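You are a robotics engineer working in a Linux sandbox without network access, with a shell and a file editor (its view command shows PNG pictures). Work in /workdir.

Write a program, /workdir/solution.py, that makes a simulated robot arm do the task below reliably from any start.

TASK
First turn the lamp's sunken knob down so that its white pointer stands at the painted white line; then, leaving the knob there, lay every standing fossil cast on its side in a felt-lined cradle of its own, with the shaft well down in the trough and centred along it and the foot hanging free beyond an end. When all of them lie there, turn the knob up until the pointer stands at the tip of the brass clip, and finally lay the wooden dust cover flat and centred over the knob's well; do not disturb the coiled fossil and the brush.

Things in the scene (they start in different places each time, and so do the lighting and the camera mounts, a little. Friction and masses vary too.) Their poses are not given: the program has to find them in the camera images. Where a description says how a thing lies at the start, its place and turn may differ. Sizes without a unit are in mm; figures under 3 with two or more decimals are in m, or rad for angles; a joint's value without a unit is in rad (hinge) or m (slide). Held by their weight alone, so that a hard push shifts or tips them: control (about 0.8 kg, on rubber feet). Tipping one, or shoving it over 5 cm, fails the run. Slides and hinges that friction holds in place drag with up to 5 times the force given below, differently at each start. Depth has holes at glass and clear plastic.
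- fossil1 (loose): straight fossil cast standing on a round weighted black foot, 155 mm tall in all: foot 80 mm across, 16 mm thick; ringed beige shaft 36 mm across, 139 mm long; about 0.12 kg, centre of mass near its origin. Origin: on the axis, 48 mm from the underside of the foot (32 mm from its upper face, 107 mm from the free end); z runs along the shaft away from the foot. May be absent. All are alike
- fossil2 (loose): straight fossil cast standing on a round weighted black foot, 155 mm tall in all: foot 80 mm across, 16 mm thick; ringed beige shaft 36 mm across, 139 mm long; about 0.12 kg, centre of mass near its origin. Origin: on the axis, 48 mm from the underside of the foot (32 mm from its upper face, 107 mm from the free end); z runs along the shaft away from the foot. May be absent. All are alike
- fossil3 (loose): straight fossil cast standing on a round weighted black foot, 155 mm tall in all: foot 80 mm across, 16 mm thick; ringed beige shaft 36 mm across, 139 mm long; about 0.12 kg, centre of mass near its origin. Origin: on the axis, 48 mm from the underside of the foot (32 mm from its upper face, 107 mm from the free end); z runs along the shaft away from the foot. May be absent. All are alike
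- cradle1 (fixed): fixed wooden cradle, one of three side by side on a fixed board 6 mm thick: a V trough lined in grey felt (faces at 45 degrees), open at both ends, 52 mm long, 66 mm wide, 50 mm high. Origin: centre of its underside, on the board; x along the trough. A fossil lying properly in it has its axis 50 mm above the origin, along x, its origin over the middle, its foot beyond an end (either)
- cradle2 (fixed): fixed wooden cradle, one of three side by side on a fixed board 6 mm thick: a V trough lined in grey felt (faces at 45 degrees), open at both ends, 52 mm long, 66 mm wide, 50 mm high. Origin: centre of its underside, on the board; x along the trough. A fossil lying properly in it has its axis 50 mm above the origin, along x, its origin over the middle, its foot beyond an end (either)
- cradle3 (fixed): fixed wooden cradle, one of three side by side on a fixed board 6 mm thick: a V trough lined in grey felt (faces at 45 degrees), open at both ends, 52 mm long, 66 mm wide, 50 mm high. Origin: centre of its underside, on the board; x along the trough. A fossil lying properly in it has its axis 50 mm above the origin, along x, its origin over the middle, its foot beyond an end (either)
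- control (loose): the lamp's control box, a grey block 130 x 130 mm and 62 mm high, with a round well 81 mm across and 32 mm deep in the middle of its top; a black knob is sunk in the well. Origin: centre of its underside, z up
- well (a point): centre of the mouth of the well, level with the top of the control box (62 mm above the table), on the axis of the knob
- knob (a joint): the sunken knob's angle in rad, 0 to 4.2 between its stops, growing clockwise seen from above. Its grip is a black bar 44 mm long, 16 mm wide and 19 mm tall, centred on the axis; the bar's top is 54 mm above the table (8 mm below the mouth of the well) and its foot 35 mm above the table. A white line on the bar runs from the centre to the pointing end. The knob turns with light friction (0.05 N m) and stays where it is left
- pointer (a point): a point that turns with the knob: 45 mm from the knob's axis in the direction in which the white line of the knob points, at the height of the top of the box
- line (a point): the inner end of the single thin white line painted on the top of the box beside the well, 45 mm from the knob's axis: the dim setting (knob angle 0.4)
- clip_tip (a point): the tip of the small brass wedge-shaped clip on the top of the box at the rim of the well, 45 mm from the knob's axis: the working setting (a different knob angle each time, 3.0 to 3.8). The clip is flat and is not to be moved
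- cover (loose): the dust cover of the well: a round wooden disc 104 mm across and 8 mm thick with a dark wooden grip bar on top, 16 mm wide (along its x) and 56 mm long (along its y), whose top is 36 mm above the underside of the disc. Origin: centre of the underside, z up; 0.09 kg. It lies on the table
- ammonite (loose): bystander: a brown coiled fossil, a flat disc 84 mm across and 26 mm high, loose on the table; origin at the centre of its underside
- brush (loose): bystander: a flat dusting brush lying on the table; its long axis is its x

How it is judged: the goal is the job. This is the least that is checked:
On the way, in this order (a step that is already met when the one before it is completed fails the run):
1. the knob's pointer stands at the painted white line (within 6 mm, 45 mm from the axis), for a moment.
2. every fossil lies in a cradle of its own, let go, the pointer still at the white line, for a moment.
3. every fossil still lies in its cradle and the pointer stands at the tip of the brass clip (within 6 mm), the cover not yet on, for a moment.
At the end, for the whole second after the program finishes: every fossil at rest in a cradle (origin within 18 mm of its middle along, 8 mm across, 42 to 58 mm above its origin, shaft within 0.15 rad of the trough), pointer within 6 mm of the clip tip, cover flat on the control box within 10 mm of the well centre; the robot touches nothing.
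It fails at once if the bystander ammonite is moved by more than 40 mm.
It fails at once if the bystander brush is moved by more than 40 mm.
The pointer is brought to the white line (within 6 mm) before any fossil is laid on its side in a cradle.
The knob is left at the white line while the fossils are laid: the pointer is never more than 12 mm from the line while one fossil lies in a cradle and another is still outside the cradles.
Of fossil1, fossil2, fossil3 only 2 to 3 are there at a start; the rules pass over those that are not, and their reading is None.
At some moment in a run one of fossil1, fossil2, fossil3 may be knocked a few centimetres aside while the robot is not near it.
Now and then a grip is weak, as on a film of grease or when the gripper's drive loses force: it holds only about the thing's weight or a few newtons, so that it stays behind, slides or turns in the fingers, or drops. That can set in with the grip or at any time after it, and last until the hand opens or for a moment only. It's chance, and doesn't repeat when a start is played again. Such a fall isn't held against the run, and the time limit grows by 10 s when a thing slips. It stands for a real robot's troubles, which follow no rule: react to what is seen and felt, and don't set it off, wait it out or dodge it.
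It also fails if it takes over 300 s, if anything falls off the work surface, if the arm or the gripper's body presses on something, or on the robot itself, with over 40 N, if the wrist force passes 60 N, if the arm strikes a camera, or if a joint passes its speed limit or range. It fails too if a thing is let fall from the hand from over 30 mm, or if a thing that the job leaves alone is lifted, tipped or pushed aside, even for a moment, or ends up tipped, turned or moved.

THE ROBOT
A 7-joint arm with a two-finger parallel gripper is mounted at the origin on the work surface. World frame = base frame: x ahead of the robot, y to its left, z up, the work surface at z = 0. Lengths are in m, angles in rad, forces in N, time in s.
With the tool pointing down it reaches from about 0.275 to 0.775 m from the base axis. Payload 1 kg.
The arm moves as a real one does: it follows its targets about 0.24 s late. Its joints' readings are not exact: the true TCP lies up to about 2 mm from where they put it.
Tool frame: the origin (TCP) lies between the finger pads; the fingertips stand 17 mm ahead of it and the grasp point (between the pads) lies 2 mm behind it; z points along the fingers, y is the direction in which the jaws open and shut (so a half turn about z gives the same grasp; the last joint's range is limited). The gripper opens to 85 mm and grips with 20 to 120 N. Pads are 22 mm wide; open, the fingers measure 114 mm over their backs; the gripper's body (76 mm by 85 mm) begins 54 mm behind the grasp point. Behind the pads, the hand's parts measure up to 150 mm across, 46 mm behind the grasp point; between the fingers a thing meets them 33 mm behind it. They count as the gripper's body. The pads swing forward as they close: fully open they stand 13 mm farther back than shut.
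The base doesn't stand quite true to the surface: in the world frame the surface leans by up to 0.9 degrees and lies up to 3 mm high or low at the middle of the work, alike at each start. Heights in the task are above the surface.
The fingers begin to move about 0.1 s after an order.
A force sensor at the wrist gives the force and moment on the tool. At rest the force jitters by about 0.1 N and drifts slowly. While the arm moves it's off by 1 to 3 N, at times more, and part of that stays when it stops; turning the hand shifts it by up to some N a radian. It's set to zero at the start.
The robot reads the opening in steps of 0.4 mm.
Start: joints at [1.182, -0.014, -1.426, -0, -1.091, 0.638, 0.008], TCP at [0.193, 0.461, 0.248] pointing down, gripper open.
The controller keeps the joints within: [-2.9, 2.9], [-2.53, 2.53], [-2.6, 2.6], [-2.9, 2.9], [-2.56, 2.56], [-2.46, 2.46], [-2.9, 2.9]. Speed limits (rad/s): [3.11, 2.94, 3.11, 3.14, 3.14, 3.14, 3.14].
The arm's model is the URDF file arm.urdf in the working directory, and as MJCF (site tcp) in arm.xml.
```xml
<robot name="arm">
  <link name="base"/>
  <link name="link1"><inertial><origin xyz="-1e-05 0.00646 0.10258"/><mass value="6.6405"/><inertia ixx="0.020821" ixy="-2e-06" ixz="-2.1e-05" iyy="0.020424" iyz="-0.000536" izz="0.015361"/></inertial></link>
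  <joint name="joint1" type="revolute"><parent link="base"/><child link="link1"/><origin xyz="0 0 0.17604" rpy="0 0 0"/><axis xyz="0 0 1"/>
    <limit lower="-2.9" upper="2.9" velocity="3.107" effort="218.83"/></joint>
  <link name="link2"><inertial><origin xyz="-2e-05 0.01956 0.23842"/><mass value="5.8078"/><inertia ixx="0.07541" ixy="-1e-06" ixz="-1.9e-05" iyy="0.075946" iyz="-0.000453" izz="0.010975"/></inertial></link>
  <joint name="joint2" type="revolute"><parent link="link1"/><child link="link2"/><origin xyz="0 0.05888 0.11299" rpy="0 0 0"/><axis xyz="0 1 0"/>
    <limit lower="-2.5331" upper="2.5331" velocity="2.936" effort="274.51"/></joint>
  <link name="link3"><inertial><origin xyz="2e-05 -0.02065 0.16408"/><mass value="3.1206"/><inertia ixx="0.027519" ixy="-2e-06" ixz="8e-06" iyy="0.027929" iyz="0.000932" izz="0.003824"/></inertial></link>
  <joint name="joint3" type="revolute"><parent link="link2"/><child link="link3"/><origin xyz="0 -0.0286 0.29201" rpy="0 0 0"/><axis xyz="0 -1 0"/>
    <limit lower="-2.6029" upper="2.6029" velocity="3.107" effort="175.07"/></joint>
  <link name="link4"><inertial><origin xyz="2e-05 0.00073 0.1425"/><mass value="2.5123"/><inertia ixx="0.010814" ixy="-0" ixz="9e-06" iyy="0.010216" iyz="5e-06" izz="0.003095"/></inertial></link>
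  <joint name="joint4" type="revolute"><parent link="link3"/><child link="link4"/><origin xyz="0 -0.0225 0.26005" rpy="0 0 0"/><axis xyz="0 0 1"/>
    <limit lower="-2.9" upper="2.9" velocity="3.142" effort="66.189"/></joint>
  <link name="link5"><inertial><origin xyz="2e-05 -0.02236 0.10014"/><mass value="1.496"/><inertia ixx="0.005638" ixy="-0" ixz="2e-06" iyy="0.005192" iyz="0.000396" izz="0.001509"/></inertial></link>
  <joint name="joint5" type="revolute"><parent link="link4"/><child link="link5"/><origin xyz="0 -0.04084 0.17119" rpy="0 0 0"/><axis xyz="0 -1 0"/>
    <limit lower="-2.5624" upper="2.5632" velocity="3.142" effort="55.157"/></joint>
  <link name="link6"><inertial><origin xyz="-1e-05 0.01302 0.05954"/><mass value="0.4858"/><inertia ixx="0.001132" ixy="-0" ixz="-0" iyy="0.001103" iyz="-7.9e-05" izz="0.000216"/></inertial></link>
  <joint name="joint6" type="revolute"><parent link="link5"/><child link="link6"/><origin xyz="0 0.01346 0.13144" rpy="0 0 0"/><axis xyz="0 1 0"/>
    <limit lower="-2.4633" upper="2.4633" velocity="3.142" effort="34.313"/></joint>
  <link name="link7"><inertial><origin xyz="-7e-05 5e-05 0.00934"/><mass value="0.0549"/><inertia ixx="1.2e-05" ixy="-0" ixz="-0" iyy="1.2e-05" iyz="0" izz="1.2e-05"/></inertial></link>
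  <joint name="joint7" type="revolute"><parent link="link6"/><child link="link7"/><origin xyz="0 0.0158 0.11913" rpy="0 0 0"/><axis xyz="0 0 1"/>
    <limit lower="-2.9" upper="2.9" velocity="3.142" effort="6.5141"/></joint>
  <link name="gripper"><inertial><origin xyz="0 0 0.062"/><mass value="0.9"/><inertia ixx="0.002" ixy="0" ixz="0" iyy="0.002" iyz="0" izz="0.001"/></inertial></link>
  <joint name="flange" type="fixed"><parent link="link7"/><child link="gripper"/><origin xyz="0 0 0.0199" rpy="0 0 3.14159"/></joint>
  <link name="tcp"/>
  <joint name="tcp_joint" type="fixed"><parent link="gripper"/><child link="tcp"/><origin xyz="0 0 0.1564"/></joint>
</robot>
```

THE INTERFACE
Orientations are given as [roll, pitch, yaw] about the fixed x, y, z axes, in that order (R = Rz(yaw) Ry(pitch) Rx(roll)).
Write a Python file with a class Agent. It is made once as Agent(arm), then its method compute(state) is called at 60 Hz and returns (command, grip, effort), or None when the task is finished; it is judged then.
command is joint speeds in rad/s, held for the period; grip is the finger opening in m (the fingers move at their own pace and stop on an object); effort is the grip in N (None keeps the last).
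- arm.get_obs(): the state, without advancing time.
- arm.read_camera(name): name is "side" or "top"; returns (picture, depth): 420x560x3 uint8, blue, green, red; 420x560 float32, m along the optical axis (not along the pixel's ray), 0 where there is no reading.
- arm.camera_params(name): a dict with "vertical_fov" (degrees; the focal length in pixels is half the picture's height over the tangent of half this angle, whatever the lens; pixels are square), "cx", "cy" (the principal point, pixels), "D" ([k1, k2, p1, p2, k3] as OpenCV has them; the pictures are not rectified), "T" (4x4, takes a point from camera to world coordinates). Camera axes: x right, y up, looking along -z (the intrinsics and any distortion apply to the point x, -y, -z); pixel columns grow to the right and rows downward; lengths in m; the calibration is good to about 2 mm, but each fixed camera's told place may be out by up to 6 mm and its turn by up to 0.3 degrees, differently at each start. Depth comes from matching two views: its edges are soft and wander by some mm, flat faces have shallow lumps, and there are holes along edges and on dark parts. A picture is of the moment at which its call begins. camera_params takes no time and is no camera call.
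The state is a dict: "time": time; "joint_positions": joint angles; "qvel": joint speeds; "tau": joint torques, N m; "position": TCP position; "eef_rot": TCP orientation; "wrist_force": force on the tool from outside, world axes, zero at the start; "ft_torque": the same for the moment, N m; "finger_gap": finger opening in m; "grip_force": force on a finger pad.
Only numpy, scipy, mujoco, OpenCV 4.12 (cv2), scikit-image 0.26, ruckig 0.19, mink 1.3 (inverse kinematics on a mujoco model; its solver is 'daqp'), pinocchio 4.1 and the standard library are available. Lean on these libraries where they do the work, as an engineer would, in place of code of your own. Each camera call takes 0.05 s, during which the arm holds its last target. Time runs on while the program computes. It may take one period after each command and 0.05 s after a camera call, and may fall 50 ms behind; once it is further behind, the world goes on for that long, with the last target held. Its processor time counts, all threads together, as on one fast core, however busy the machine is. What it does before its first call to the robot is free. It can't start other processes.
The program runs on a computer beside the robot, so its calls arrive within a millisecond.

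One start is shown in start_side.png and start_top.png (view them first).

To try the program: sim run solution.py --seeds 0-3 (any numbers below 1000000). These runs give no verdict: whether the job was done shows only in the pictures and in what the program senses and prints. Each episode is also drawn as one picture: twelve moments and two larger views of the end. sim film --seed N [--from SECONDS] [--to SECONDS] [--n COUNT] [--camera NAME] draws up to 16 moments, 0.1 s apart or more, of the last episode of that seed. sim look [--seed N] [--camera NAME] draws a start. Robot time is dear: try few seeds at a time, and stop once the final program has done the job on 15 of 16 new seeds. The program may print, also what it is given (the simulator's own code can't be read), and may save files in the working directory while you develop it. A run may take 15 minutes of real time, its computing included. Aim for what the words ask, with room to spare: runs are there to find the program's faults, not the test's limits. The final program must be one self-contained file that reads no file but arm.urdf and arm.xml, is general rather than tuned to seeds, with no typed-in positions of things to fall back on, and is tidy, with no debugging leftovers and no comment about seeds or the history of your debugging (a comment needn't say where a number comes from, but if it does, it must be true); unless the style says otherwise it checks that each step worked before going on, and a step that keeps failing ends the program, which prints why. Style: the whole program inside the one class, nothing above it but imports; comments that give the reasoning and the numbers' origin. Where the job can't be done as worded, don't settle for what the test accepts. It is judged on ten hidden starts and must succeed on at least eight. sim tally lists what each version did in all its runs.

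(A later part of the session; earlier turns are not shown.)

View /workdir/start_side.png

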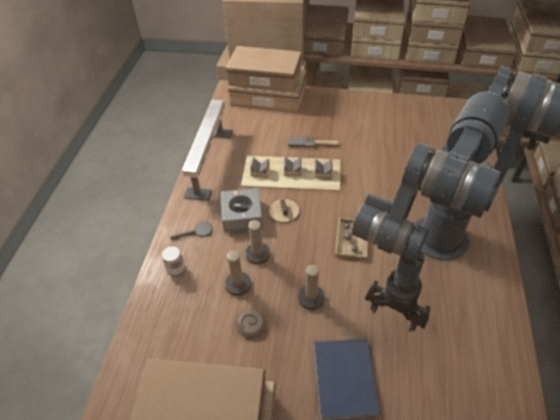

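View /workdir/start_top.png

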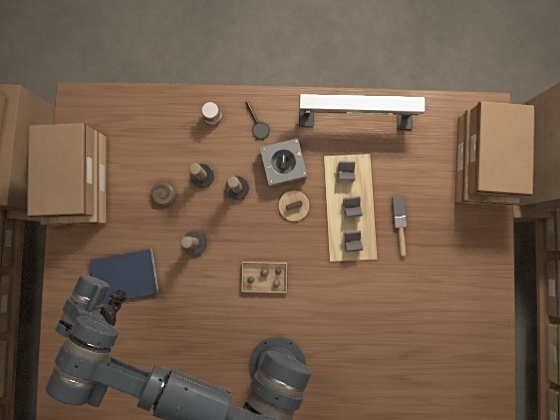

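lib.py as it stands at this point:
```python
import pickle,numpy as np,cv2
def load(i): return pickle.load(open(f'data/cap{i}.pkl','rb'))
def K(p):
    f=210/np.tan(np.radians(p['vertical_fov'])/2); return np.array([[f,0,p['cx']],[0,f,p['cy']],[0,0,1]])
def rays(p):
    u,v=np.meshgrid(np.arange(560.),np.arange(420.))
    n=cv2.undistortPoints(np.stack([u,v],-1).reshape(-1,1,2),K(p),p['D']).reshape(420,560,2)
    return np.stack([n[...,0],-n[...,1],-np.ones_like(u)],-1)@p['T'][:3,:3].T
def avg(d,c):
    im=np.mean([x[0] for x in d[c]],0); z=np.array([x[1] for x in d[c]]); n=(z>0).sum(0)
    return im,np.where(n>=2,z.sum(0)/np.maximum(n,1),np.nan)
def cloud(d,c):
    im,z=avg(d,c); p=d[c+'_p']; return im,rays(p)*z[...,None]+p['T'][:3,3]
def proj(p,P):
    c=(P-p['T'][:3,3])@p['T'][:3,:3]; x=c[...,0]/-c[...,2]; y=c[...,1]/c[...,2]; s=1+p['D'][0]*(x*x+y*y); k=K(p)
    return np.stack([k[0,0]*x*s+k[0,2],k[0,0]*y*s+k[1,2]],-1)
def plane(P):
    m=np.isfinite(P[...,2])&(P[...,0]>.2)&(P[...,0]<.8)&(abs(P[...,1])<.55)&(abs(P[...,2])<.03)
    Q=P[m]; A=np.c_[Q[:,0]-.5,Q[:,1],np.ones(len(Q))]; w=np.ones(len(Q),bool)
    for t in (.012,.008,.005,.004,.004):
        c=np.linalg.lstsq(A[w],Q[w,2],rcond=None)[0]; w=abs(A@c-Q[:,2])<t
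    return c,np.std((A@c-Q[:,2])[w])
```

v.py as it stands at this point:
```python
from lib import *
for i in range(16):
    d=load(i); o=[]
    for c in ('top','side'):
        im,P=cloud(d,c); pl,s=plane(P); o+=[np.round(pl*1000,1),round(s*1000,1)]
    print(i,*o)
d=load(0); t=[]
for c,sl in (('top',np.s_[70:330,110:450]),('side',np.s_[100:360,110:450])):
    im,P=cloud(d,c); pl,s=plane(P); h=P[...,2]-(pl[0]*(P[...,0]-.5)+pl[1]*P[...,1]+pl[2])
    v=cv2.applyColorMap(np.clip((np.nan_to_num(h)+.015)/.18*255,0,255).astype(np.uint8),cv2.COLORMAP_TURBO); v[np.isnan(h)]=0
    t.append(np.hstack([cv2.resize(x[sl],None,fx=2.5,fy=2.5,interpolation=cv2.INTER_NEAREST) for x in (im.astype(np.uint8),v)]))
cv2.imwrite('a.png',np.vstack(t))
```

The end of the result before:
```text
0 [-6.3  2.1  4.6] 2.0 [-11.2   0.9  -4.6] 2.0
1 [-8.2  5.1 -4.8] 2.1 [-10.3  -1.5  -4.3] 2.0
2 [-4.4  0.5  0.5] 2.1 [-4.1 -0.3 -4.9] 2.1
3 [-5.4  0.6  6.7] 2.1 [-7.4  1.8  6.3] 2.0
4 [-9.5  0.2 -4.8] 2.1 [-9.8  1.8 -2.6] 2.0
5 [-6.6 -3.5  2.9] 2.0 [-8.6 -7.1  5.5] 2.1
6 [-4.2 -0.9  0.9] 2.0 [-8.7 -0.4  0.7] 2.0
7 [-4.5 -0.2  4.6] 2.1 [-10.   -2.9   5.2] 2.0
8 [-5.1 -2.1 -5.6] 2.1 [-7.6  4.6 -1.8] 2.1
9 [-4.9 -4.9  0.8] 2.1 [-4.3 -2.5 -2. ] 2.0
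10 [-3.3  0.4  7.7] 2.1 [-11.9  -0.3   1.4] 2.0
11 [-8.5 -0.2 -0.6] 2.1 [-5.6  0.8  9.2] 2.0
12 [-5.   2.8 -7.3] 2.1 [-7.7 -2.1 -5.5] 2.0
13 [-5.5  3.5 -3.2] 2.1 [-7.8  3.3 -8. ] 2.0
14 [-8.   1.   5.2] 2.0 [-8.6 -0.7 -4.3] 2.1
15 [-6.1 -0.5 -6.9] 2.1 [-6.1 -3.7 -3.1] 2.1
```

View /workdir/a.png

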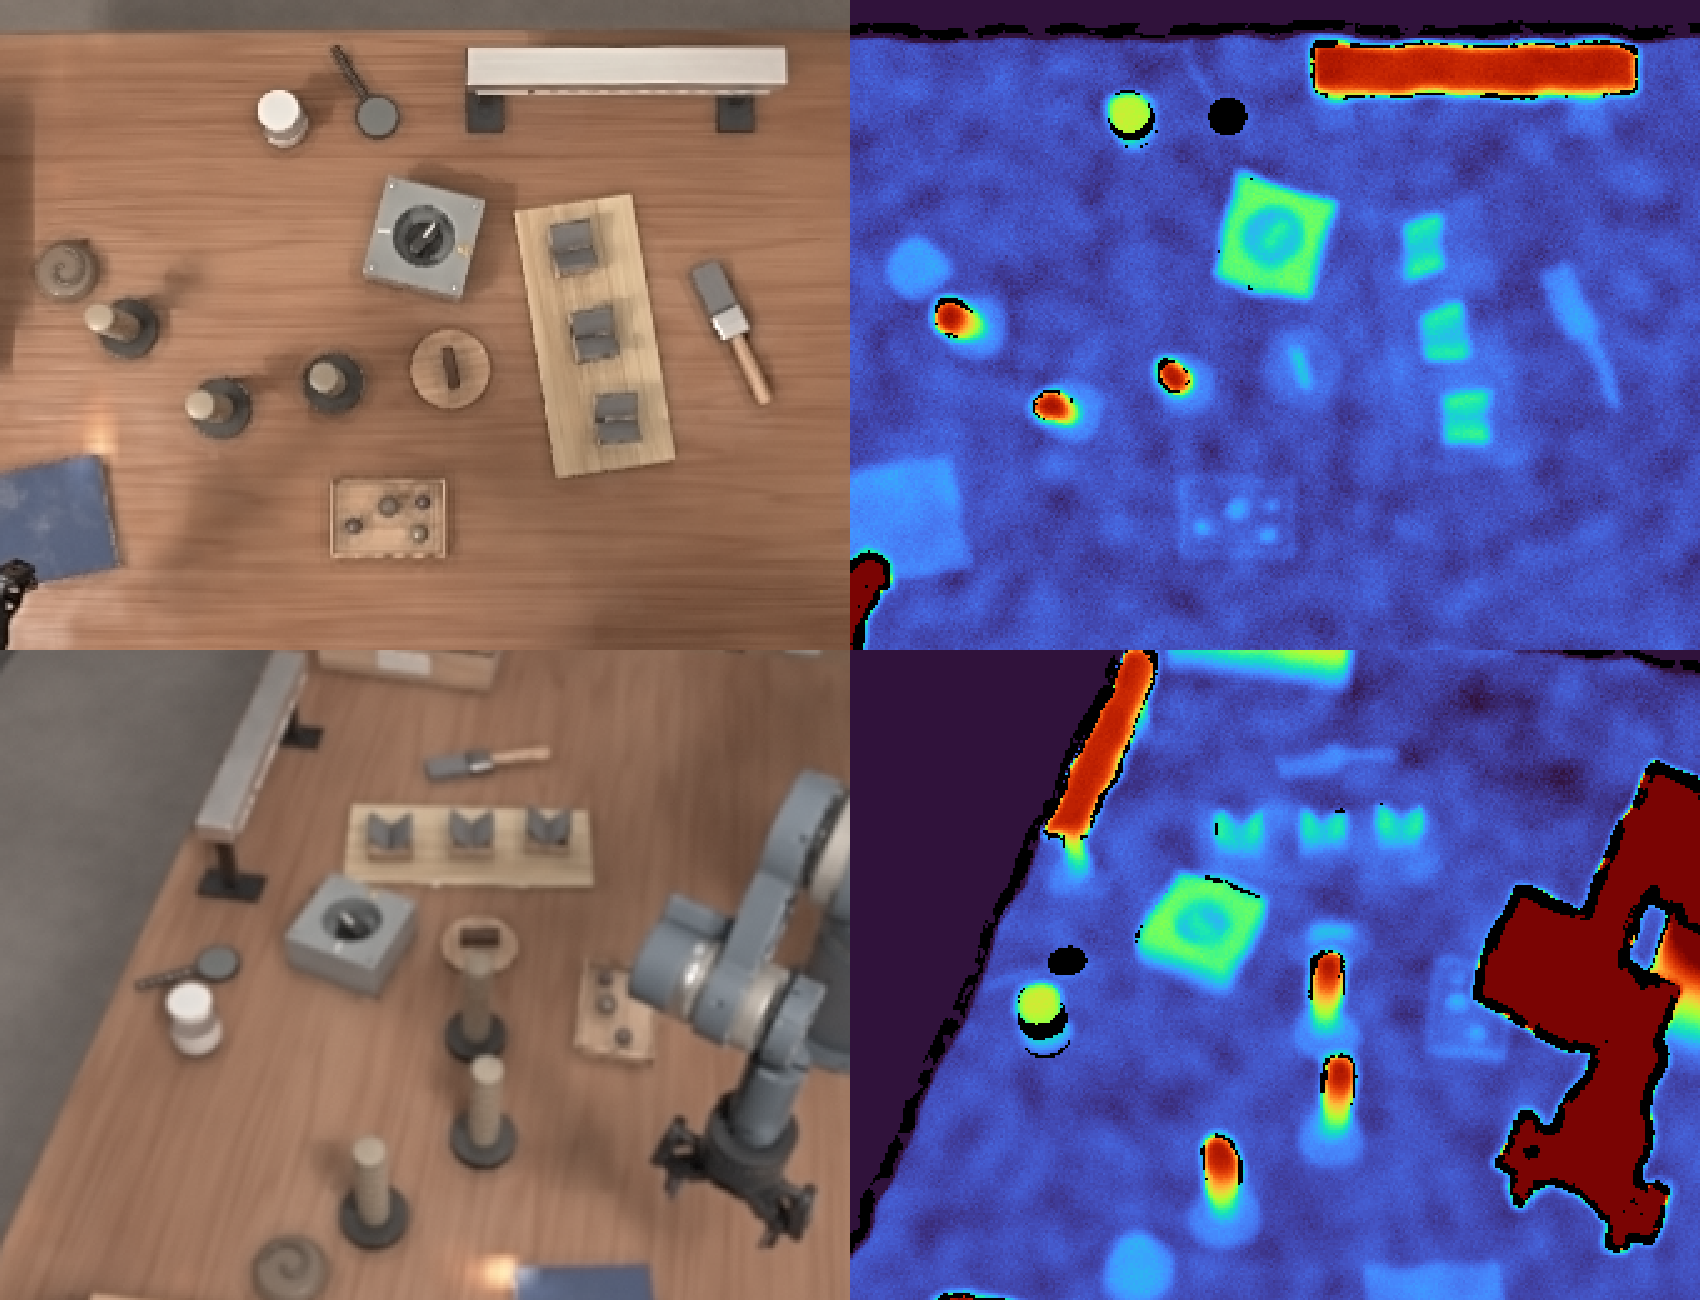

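```bash
cd /workdir; cat >> lib.py <<'E'
from scipy import ndimage as ni
def height(d,c):
    im,P=cloud(d,c); pl,s=plane(P); return im,P,pl,P[...,2]-(pl[0]*(P[...,0]-.5)+pl[1]*P[...,1]+pl[2])
def rect(im,p,pl,c,h,half,res):
    g=np.arange(-half,half,res); X,Y=np.meshgrid(c[0]-g,c[1]-g,indexing='ij')
    uv=proj(p,np.stack([X,Y,h+pl[0]*(X-.5)+pl[1]*Y+pl[2]],-1)).astype(np.float32)
    return cv2.remap(im.astype(np.float32),uv[...,0],uv[...,1],cv2.INTER_CUBIC)
E
cat > v.py <<'E'
from lib import *
T=[];S=[]
for i in range(16):
    d=load(i); im,P,pl,h=height(d,'top')
    m=(h>.05)&(h<.075)&(P[...,0]>.3)&(P[...,0]<.8)&(abs(P[...,1])<.4)
    l,n=ni.label(m); k=np.argmax(np.bincount(l.ravel())[1:])+1; c=P[l==k].mean(0); print(i,c.round(3))
    T.append(rect(im,d['top_p'],pl,c,.062,.09,.0005))
    im,P,pl,h=height(d,'side');S.append(rect(im,d['side_p'],pl,c,.062,.09,.0005))
for n,t in (('a',T),('b',S)): cv2.imwrite(n+'.png',np.clip(1.3*np.vstack([np.hstack(t[i*4:i*4+4]) for i in range(4)]),0,255))
E
python3 v.py
```

View /workdir/a.png

View /workdir/b.png

```text
0 [0.654 0.004 0.063]
1 [0.668 0.071 0.053]
2 [0.617 0.085 0.058]
3 [0.614 0.02  0.065]
4 [0.564 0.087 0.053]
5 [0.603 0.139 0.061]
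6 [ 0.612 -0.076  0.059]
7 [ 0.632 -0.013  0.063]
8 [0.653 0.084 0.053]
9 [ 0.653 -0.051  0.059]
10 [0.644 0.095 0.066]
11 [0.616 0.071 0.058]
12 [ 0.662 -0.025  0.051]
13 [0.63  0.014 0.055]
14 [0.627 0.065 0.062]
15 [0.673 0.057 0.052]
[ WARN:0@1.506] global loadsave.cpp:1063 imwrite_ Unsupported depth image for selected encoder is fallbacked to CV_8U.
```

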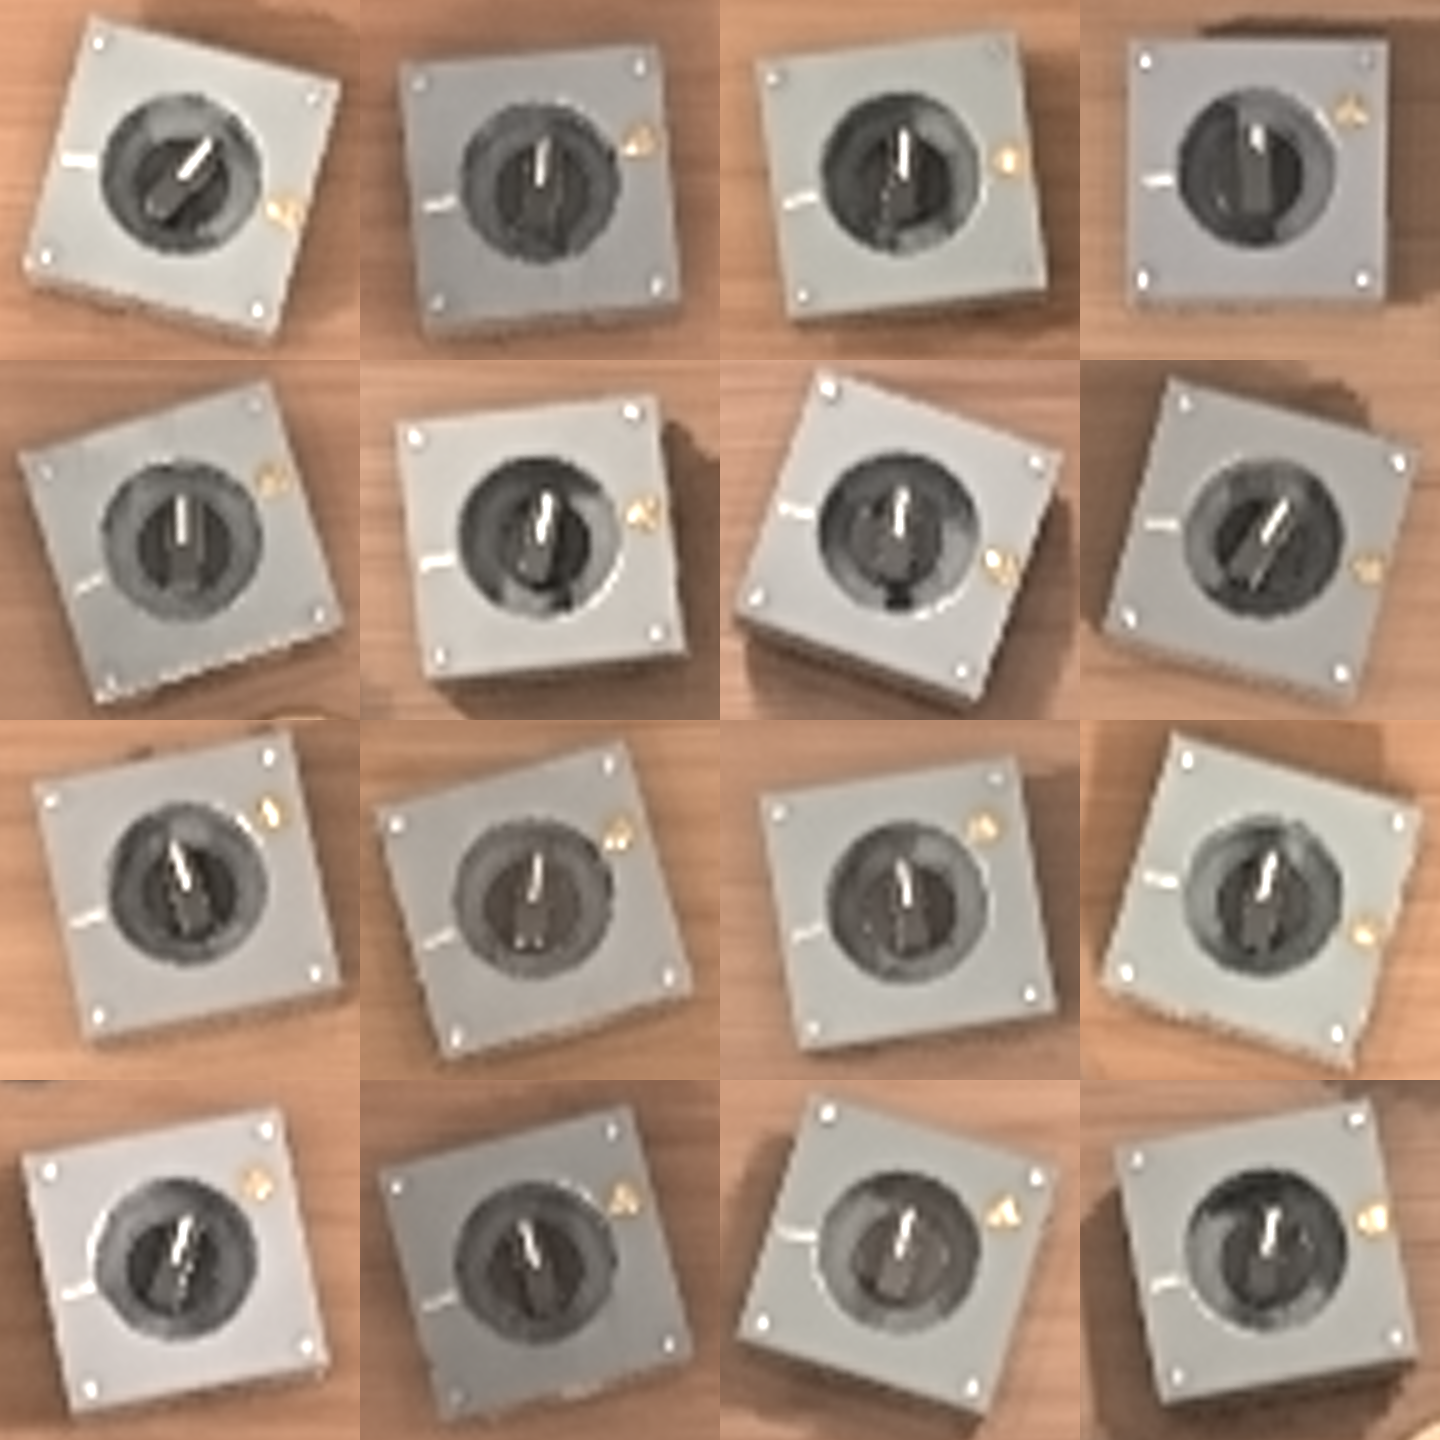

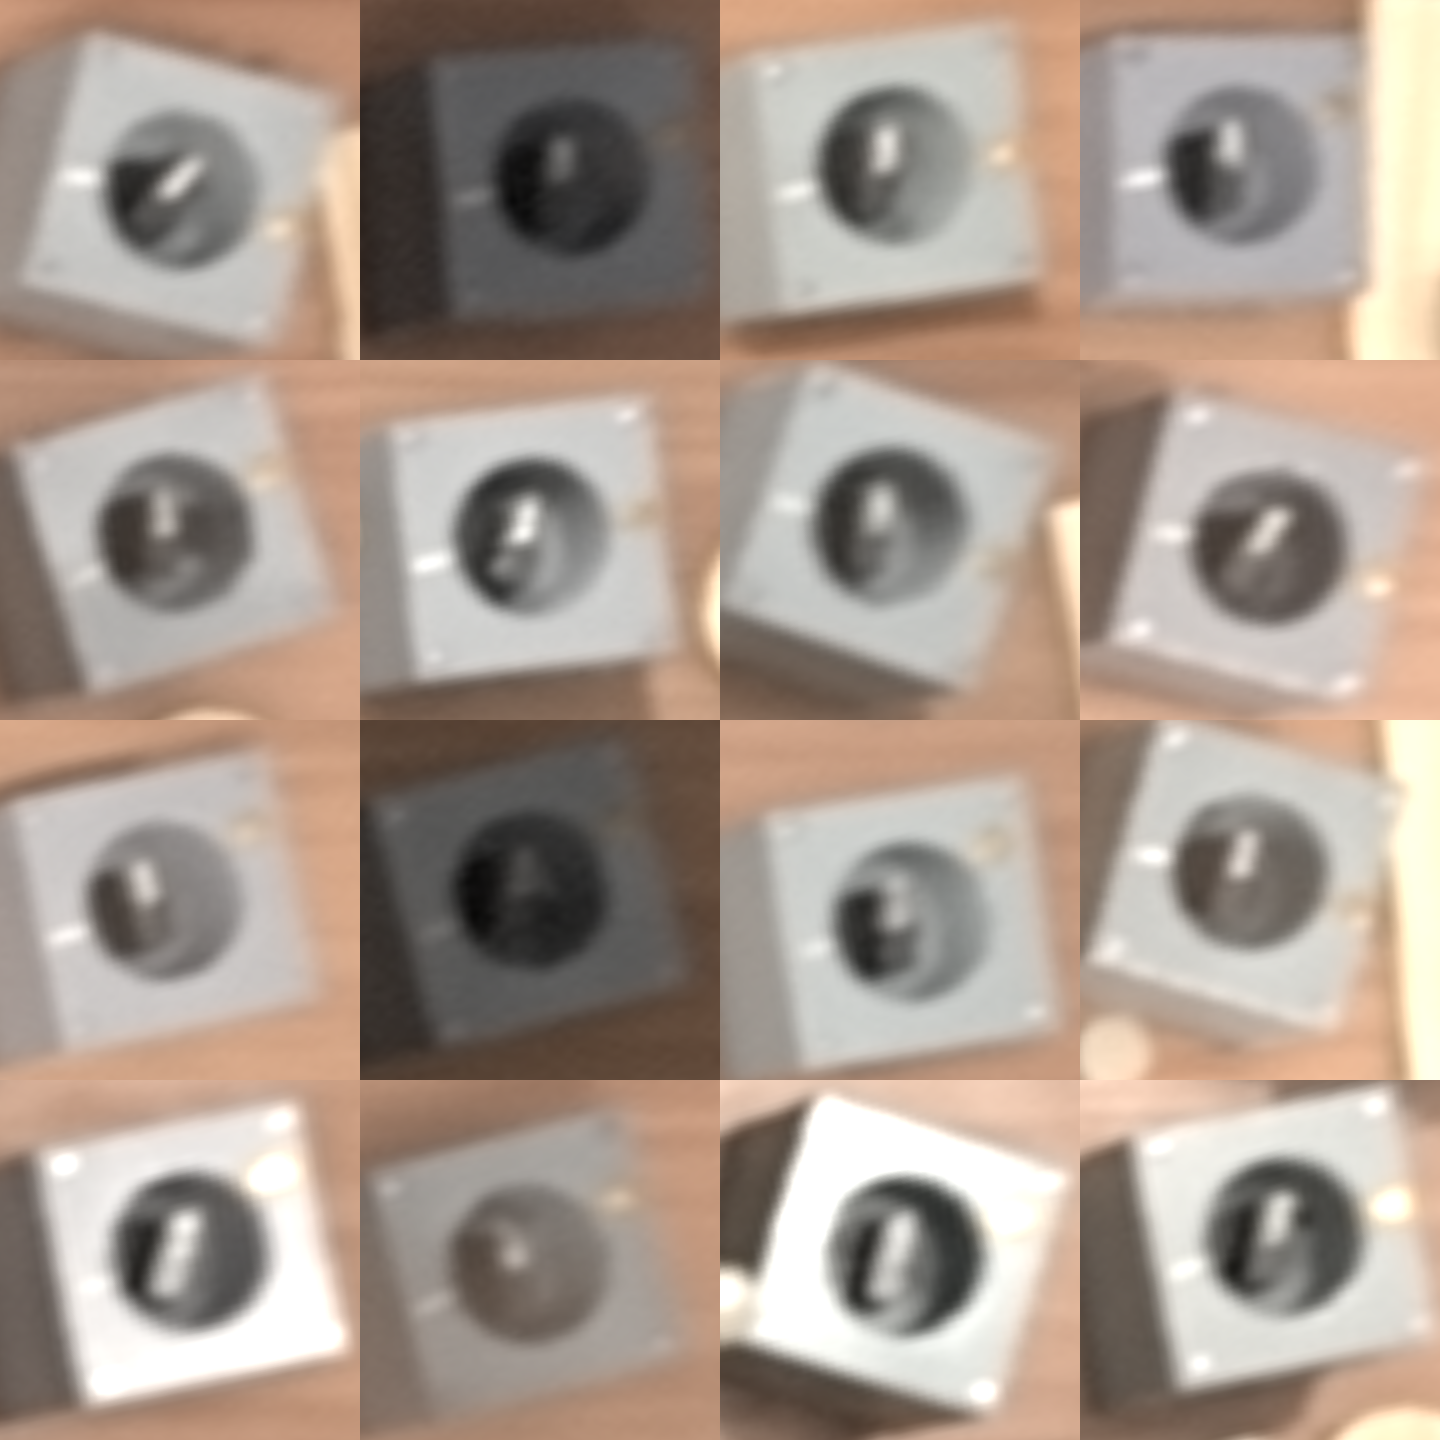

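```bash
cd /workdir; cat > t1.py <<'E'
import numpy as np, pickle, time, mujoco, mink
from scipy.spatial.transform import Rotation as Rot
class Agent:
    def __init__(s, arm):
        s.arm=arm; s.m=mujoco.MjModel.from_xml_path('arm.xml'); s.c=mink.Configuration(s.m)
        s.ft=mink.FrameTask('tcp','site',1,.3,lm_damping=1e-3); s.pt=mink.PostureTask(s.m,.003); s.lim=[mink.ConfigurationLimit(s.m)]
        s.g=s.run(); s.gap=.085; s.log=[]
    def ik(s,p,R,q):
        s.c.update(q); s.ft.set_target(mink.SE3.from_rotation_and_translation(mink.SO3.from_matrix(R),np.array(p,float))); s.pt.set_target(np.array([0,.3,-1.4,0,-.8,.6,0]))
        t=time.process_time()
        for i in range(60):
            v=mink.solve_ik(s.c,[s.ft,s.pt],1,'daqp',1e-3,limits=s.lim); s.c.integrate_inplace(v*min(1,.3/abs(v).max()),1)
        print('ik',(time.process_time()-t)/60,s.c.q.round(2),np.abs(s.ft.compute_error(s.c)).max()); return s.c.q.copy()
    def go(s,q,T):
        q0=s.q.copy(); n=int(T*60)
        for i in range(1,n+50):
            u=min(1,i/n); qn=q0+(q-q0)*(10*u**3-15*u**4+6*u**5); v=(qn-s.q)*60; s.q=qn; yield v
        print('err',(s.st['joint_positions']-q).round(4),s.st['wrist_force'].round(2),s.st['ft_torque'].round(3),s.st['time'])
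    def shot(s):
        d={'obs':s.st}
        for c in ('top','side'):
            d[c]=[s.arm.read_camera(c) for _ in range(3)]; d[c+'_p']=s.arm.camera_params(c)
        s.shots.append(d)
    def run(s):
        s.q=np.array(s.st['joint_positions']); s.shots=[]; s.shot()
        def R(tilt,yaw): return (Rot.from_euler('z',yaw)*Rot.from_euler('y',np.pi-tilt)).as_matrix()
        for p,r in (([.5,.2,.3],R(1.2,.0)),([.6,-.05,.25],R(1.2,.6)),([.5,-.3,.25],R(1.2,-.8)),([.5,-.2,.25],R(.78,1.57))):
            q0=s.q.copy(); q0[6]=0
            r=r@Rot.from_euler('z',np.pi).as_matrix()
            s.gap=0
            yield from s.go(s.ik(p,r,q0),3); s.shot()
            s.gap=.085; yield from s.go(s.q,.4); s.shot()
        pickle.dump((s.shots,s.log),open('data/t1.pkl','wb'))
    def compute(s,st):
        s.st=st; v=next(s.g,None)
        s.log.append((st,s.q.copy(),s.gap))
        return None if v is None else (v,s.gap,40)
E
sim run t1.py --seeds 0; ls pics; cat > v.py <<'E'
from lib import *
S,L=pickle.load(open('data/t1.pkl','rb'))
rows=[]
for c in ('top','side'):
  for k in (0,1):
    r=[]
    for d in S[1+k::2]:
        uv=proj(d[c+'_p'],d['obs']['position']); im=avg(d,c)[0].astype(np.float32)
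        r.append(cv2.resize(cv2.getRectSubPix(im,(81,81),tuple(uv)),None,fx=4.4,fy=4.4,interpolation=cv2.INTER_CUBIC)); cv2.circle(r[-1],(178,178),2,(0,0,255),-1)
    rows.append(np.hstack(r))
cv2.imwrite('a.png',np.clip(np.vstack(rows)*1.3,0,255).astype(np.uint8))
for st,q,g in L[:330:8]: print(round(st['time'],2),(q-st['joint_positions']).round(3),st['qvel'][0].round(2),st['wrist_force'].round(1),st['ft_torque'].round(2),g,st['finger_gap'],round(st['grip_force'],1))
E
python3 v.py
```

View /workdir/a.png

```text
seed 0: stopped at 13.38 s: the force at the wrist passed 60 N (13.38 s)
  peaks (forces smoothed over 0.04 s; joint_speed as a share of its limit): {'wrist_N': 67.35, 'joint_speed': 0.63}
  printed:
    ik 6.579616666666695e-05 [ 1.04 -0.87 -2.52 -1.19 -0.89  0.15  1.45] 0.0006046099489235878
    err [ 0.     -0.0004  0.0008 -0.      0.0001  0.     -0.    ] [ 0.83 -3.64  4.53] [ 0.013  0.462 -0.127] 4.1167
    err [ 0.     -0.0005  0.0007 -0.0001  0.0001  0.     -0.    ] [ 0.77 -3.6   4.6 ] [ 0.008  0.444 -0.136] 5.6333
    ik 6.647899999999891e-05 [-0.73 -0.21 -2.13  1.29 -0.83  0.41 -1.83] 0.00043774956504406967
    err [ 0.0001 -0.0005  0.0007 -0.0002  0.0001 -0.0001  0.    ] [ 0.05 -2.92  4.63] [-0.261  0.407 -0.082] 9.75
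    err [ 0.     -0.0005  0.0008 -0.0001  0.0001  0.     -0.    ] [ 0.11 -2.82  4.76] [-0.238  0.393 -0.059] 11.2667
    ik 5.95225000000014e-05 [-0.14 -0.8  -2.6  -1.26 -0.52  0.12  1.47] 0.0009642075018247396
seed 0 drawn, picture: /workdir/pics/film_17_0.png
1 run
film_17_0.png
Traceback (most recent call last):
  File "/workdir/v.py", line 2, in <module>
    S,L=pickle.load(open('data/t1.pkl','rb'))
                    ~~~~^^^^^^^^^^^^^^^^^^^^
FileNotFoundError: [Errno 2] No such file or directory: 'data/t1.pkl'
```

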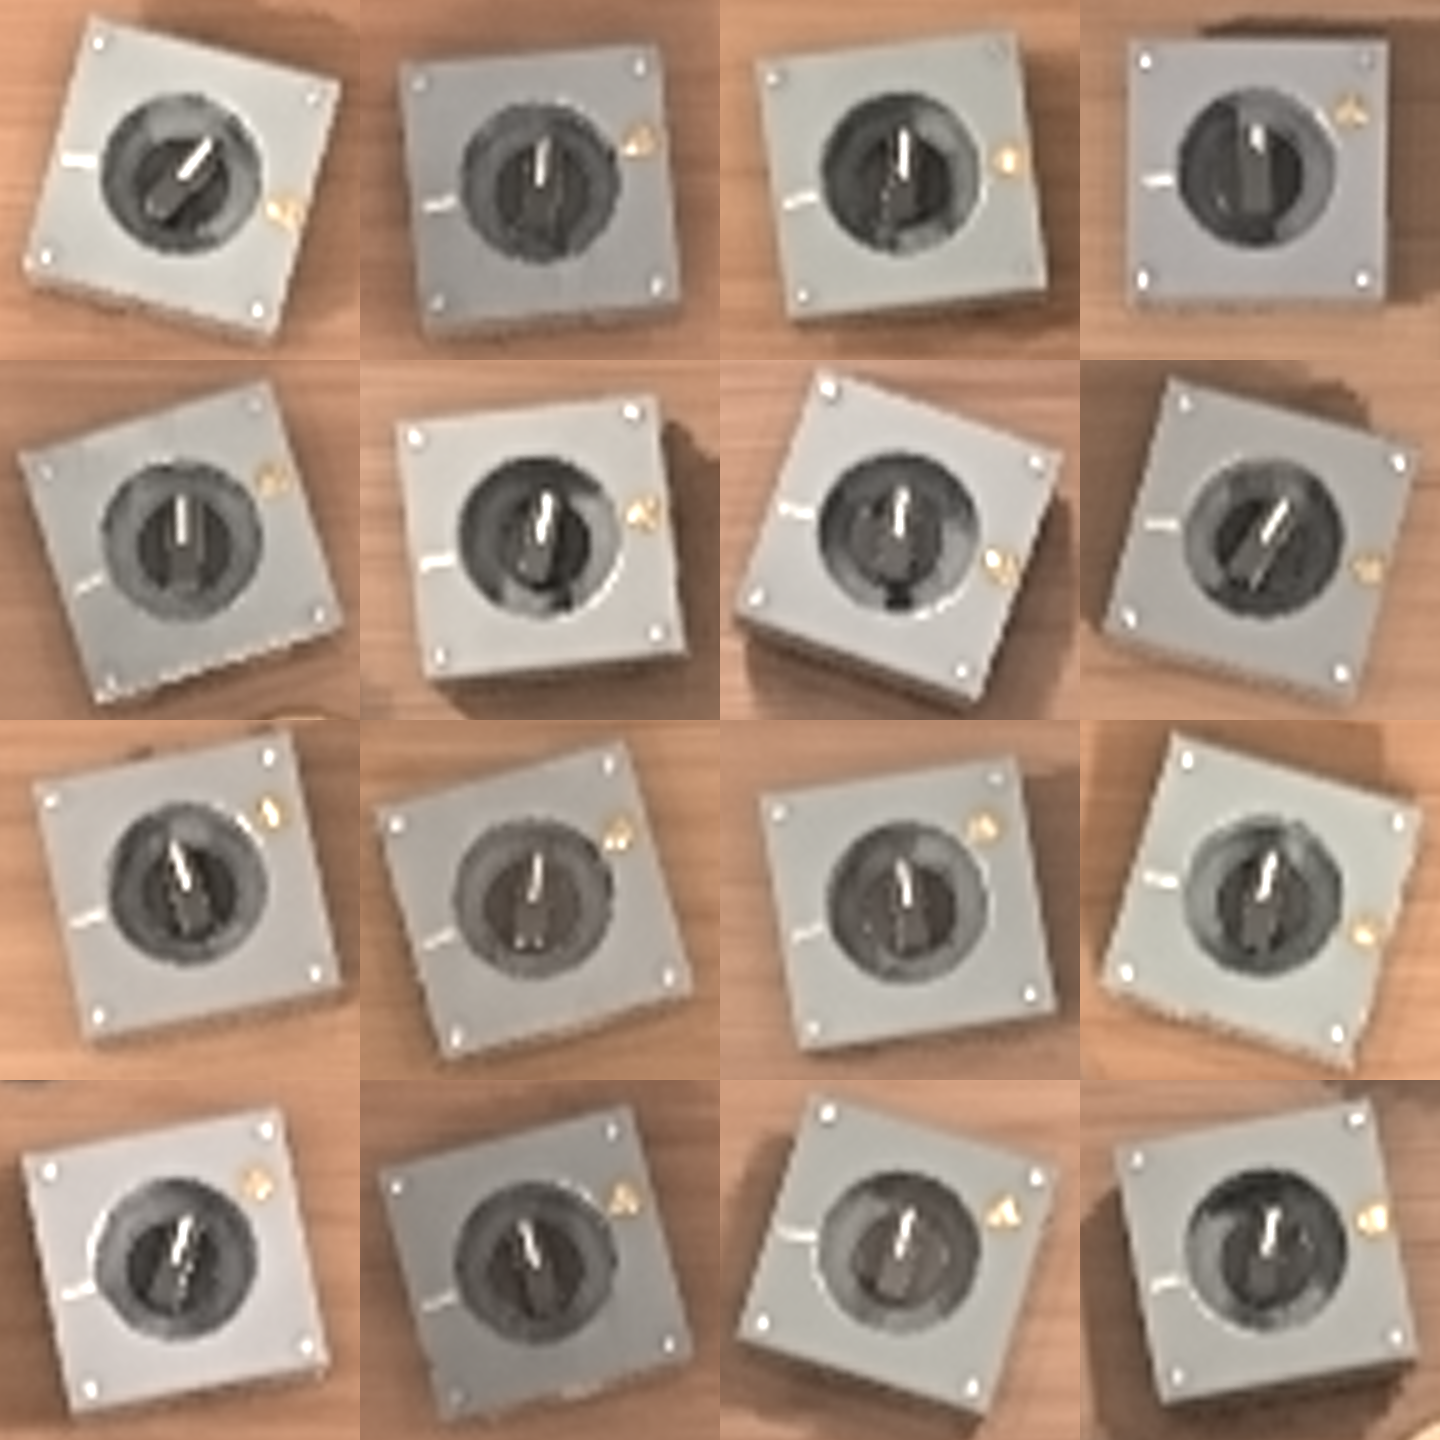

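View /workdir/pics/film_17_0.png

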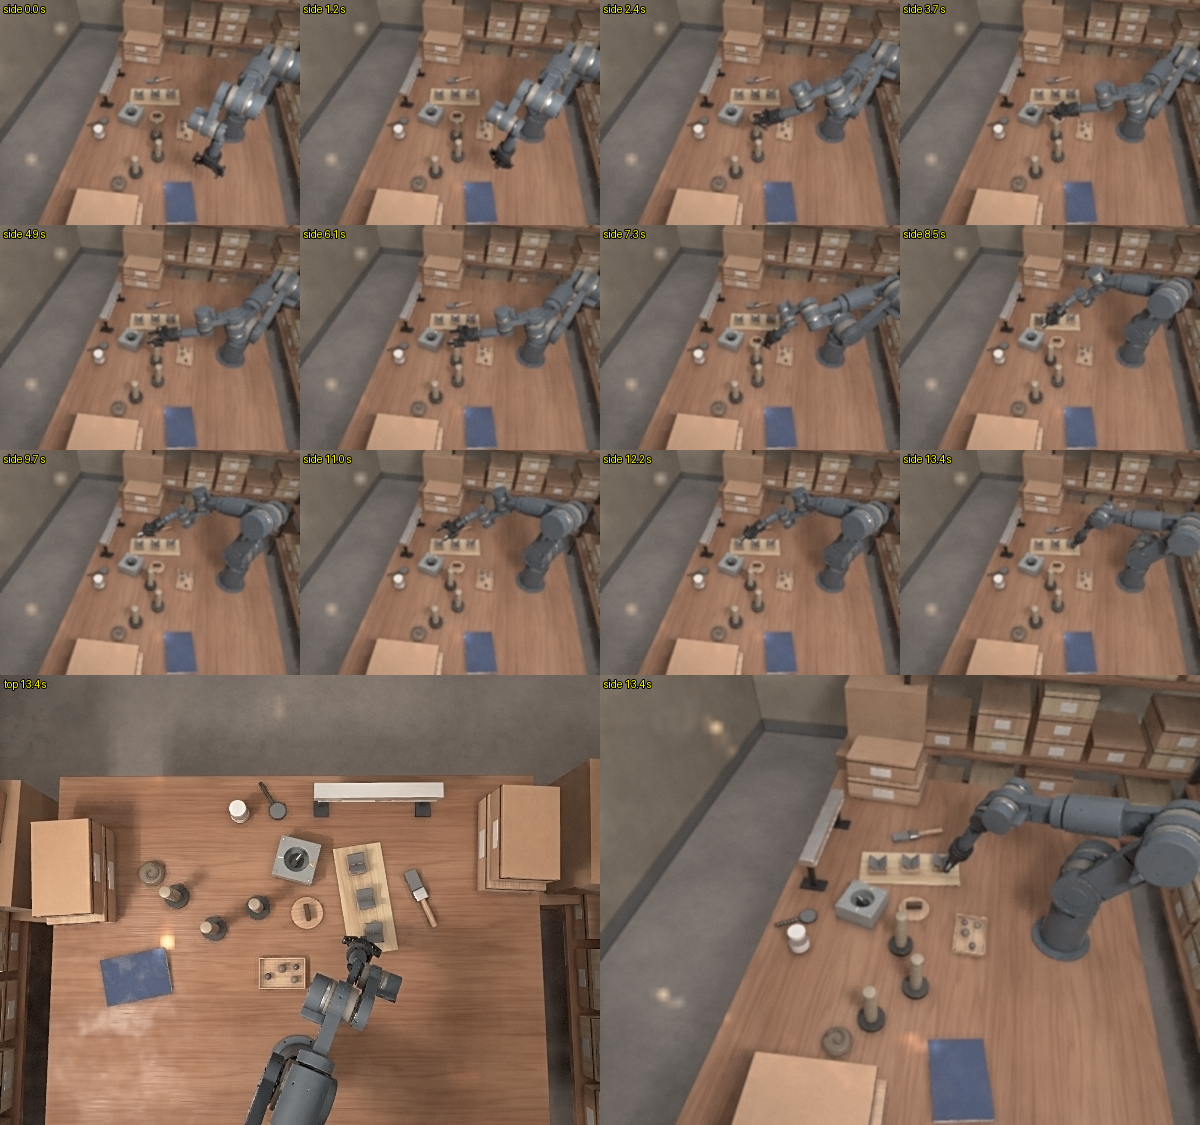

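```bash
cd /workdir; cat > t1.py <<'E'
import numpy as np, pickle, time, mujoco, mink
from scipy.spatial.transform import Rotation as Rot
from scipy.interpolate import CubicSpline
class Agent:
    def __init__(s, arm):
        s.arm=arm; s.m=mujoco.MjModel.from_xml_path('arm.xml'); s.c=mink.Configuration(s.m)
        s.ft=mink.FrameTask('tcp','site',1,.3); s.pt=mink.PostureTask(s.m,np.array([.1,1,1,.6,1,1,.05])*.003,gain=.1); s.lim=[mink.ConfigurationLimit(s.m)]
        s.pt.set_target(np.array([0,.2,-1.4,0,-.9,.65,0]))
        s.g=s.run(); s.gap=.085; s.log=[]
    def ik(s,x,q,n=4):
        R=Rot.from_euler('ZXY',[x[3],np.pi,x[4]]).as_matrix()
        s.c.update(q); s.ft.set_target(mink.SE3.from_rotation_and_translation(mink.SO3.from_matrix(R),np.array(x[:3],float)))
        for i in range(n):
            v=mink.solve_ik(s.c,[s.ft,s.pt],1,'daqp',1e-6,limits=s.lim); s.c.integrate_inplace(v*min(1,.3/abs(v).max()),1)
        return s.c.q.copy()
    def path(s,a,b,q):
        Q=[q]
        for u in np.linspace(0,1,31)[1:]: Q.append(s.ik(np.array(a)*(1-u)+u*np.array(b),Q[-1]))
        print(b,Q[-1].round(2),np.abs(s.ft.compute_error(s.c)).max().round(4),np.abs(np.diff(Q,axis=0)).max().round(2))
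        return np.array(Q)
    def go(s,Q,T):
        f=CubicSpline(np.linspace(0,1,len(Q)),Q); n=int(T*60)
        for i in range(1,n+50):
            u=min(1,i/n); qn=f(10*u**3-15*u**4+6*u**5); v=(qn-s.q)*60; s.q=qn; yield v
        print('err',(s.st['joint_positions']-s.q).round(4),s.st['wrist_force'].round(2),s.st['ft_torque'].round(3),s.st['time'])
    def shot(s):
        d={'obs':s.st}
        for c in ('top','side'):
            d[c]=[s.arm.read_camera(c) for _ in range(3)]; d[c+'_p']=s.arm.camera_params(c)
        s.shots.append(d)
    X=[[.193,.461,.248,1.174,0],[.62,.3,.25,.5,1.1],[.65,0,.25,0,1.1],[.62,-.3,.25,-.5,1.1],[.5,-.15,.25,-1.57,-.78],[.5,.2,.25,-1.57,.78]]
    def run(s):
        s.q=np.array(s.st['joint_positions']); s.shots=[]; s.shot()
        for a,b in zip(s.X,s.X[1:]):
            s.gap=0
            yield from s.go(s.path(a,b,s.q),3); s.shot()
            s.gap=.085; yield from s.go([s.q,s.q],.4); s.shot()
            pickle.dump((s.shots,s.log),open('data/t1.pkl','wb'))
    def compute(s,st):
        s.st=st; v=next(s.g,None)
        s.log.append((st,s.q.copy(),s.gap))
        return None if v is None else (v,s.gap,40)
if __name__=='__main__':
    A=Agent(None); q=np.array([1.182, -0.014, -1.426, -0, -1.091, 0.638, 0.008])
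    X=A.X+[[.38,.2,.135,-1.57,.78],[.38,.1,.135,-1.57,.78],[.38,-.3,.056,-1.57,-.78],[.7,-.35,.056,-1.57,-.78],[.7,-.2,.056,-1.57,.78],[.4,-.2,.056,-1.57,.78],[.67,.4,.135,-1.57,.78],[.67,.4,.135,-1.57,-.78],[.67,0.1,.04,0,0],[.38,0.,.02,0,0]]
    for a,b in zip(X,X[1:]): q=A.path(a,b,q)[-1]
E
python3 t1.py
```

```text
[0.62, 0.3, 0.25, 0.5, 1.1] [ 0.36 -0.33 -2.12  0.47 -0.51 -0.23 -0.52] 0.0 0.1
[0.65, 0, 0.25, 0, 1.1] [ 0.02 -0.48 -2.22 -0.07 -0.58 -0.28  0.08] 0.0 0.03
[0.62, -0.3, 0.25, -0.5, 1.1] [-0.34 -0.33 -2.16 -0.59 -0.46 -0.2   0.64] 0.0 0.03
[0.5, -0.15, 0.25, -1.57, -0.78] [-0.73  0.39 -1.18  0.64 -1.02  1.03  1.  ] 0.0 0.06
[0.5, 0.2, 0.25, -1.57, 0.78] [ 0.78  0.49 -1.08 -0.61 -0.99  1.1   2.19] 0.0 0.07
[0.38, 0.2, 0.135, -1.57, 0.78] [ 0.92  0.35 -1.47 -0.48 -1.07  0.87  2.46] 0.0 0.02
[0.38, 0.1, 0.135, -1.57, 0.78] [ 0.81  0.16 -1.71 -0.53 -1.13  0.73  2.38] 0.0 0.01
[0.38, -0.3, 0.056, -1.57, -0.78] [-0.99  0.66 -1.22  0.42 -0.94  0.98  0.59] 0.0 0.1
[0.7, -0.35, 0.056, -1.57, -0.78] [-0.68  1.67  0.13  0.65 -0.04  2.02  1.06] 0.0369 0.29
[0.7, -0.2, 0.056, -1.57, 0.78] [ 0.1   0.81 -1.1  -0.79 -0.68  0.72  1.88] 0.0 0.23
[0.4, -0.2, 0.056, -1.57, 0.78] [ 0.22 -0.02 -2.12 -0.78 -0.99  0.34  2.1 ] 0.0 0.04
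[0.67, 0.4, 0.135, -1.57, 0.78] [ 0.73  1.39 -0.2  -0.61  0.01  2.06  2.16] 0.0401 0.24
[0.67, 0.4, 0.135, -1.57, -0.78] [ 0.2   0.68 -1.1   0.8  -0.65  0.64  1.56] 0.0 0.19
[0.67, 0.1, 0.04, 0, 0] [ 0.15  0.63 -1.14 -0.   -0.69  0.68  0.15] 0.0 0.06
[0.38, 0.0, 0.02, 0, 0] [ 0.01 -0.22 -2.1   0.   -1.    0.26  0.01] 0.0 0.04
```

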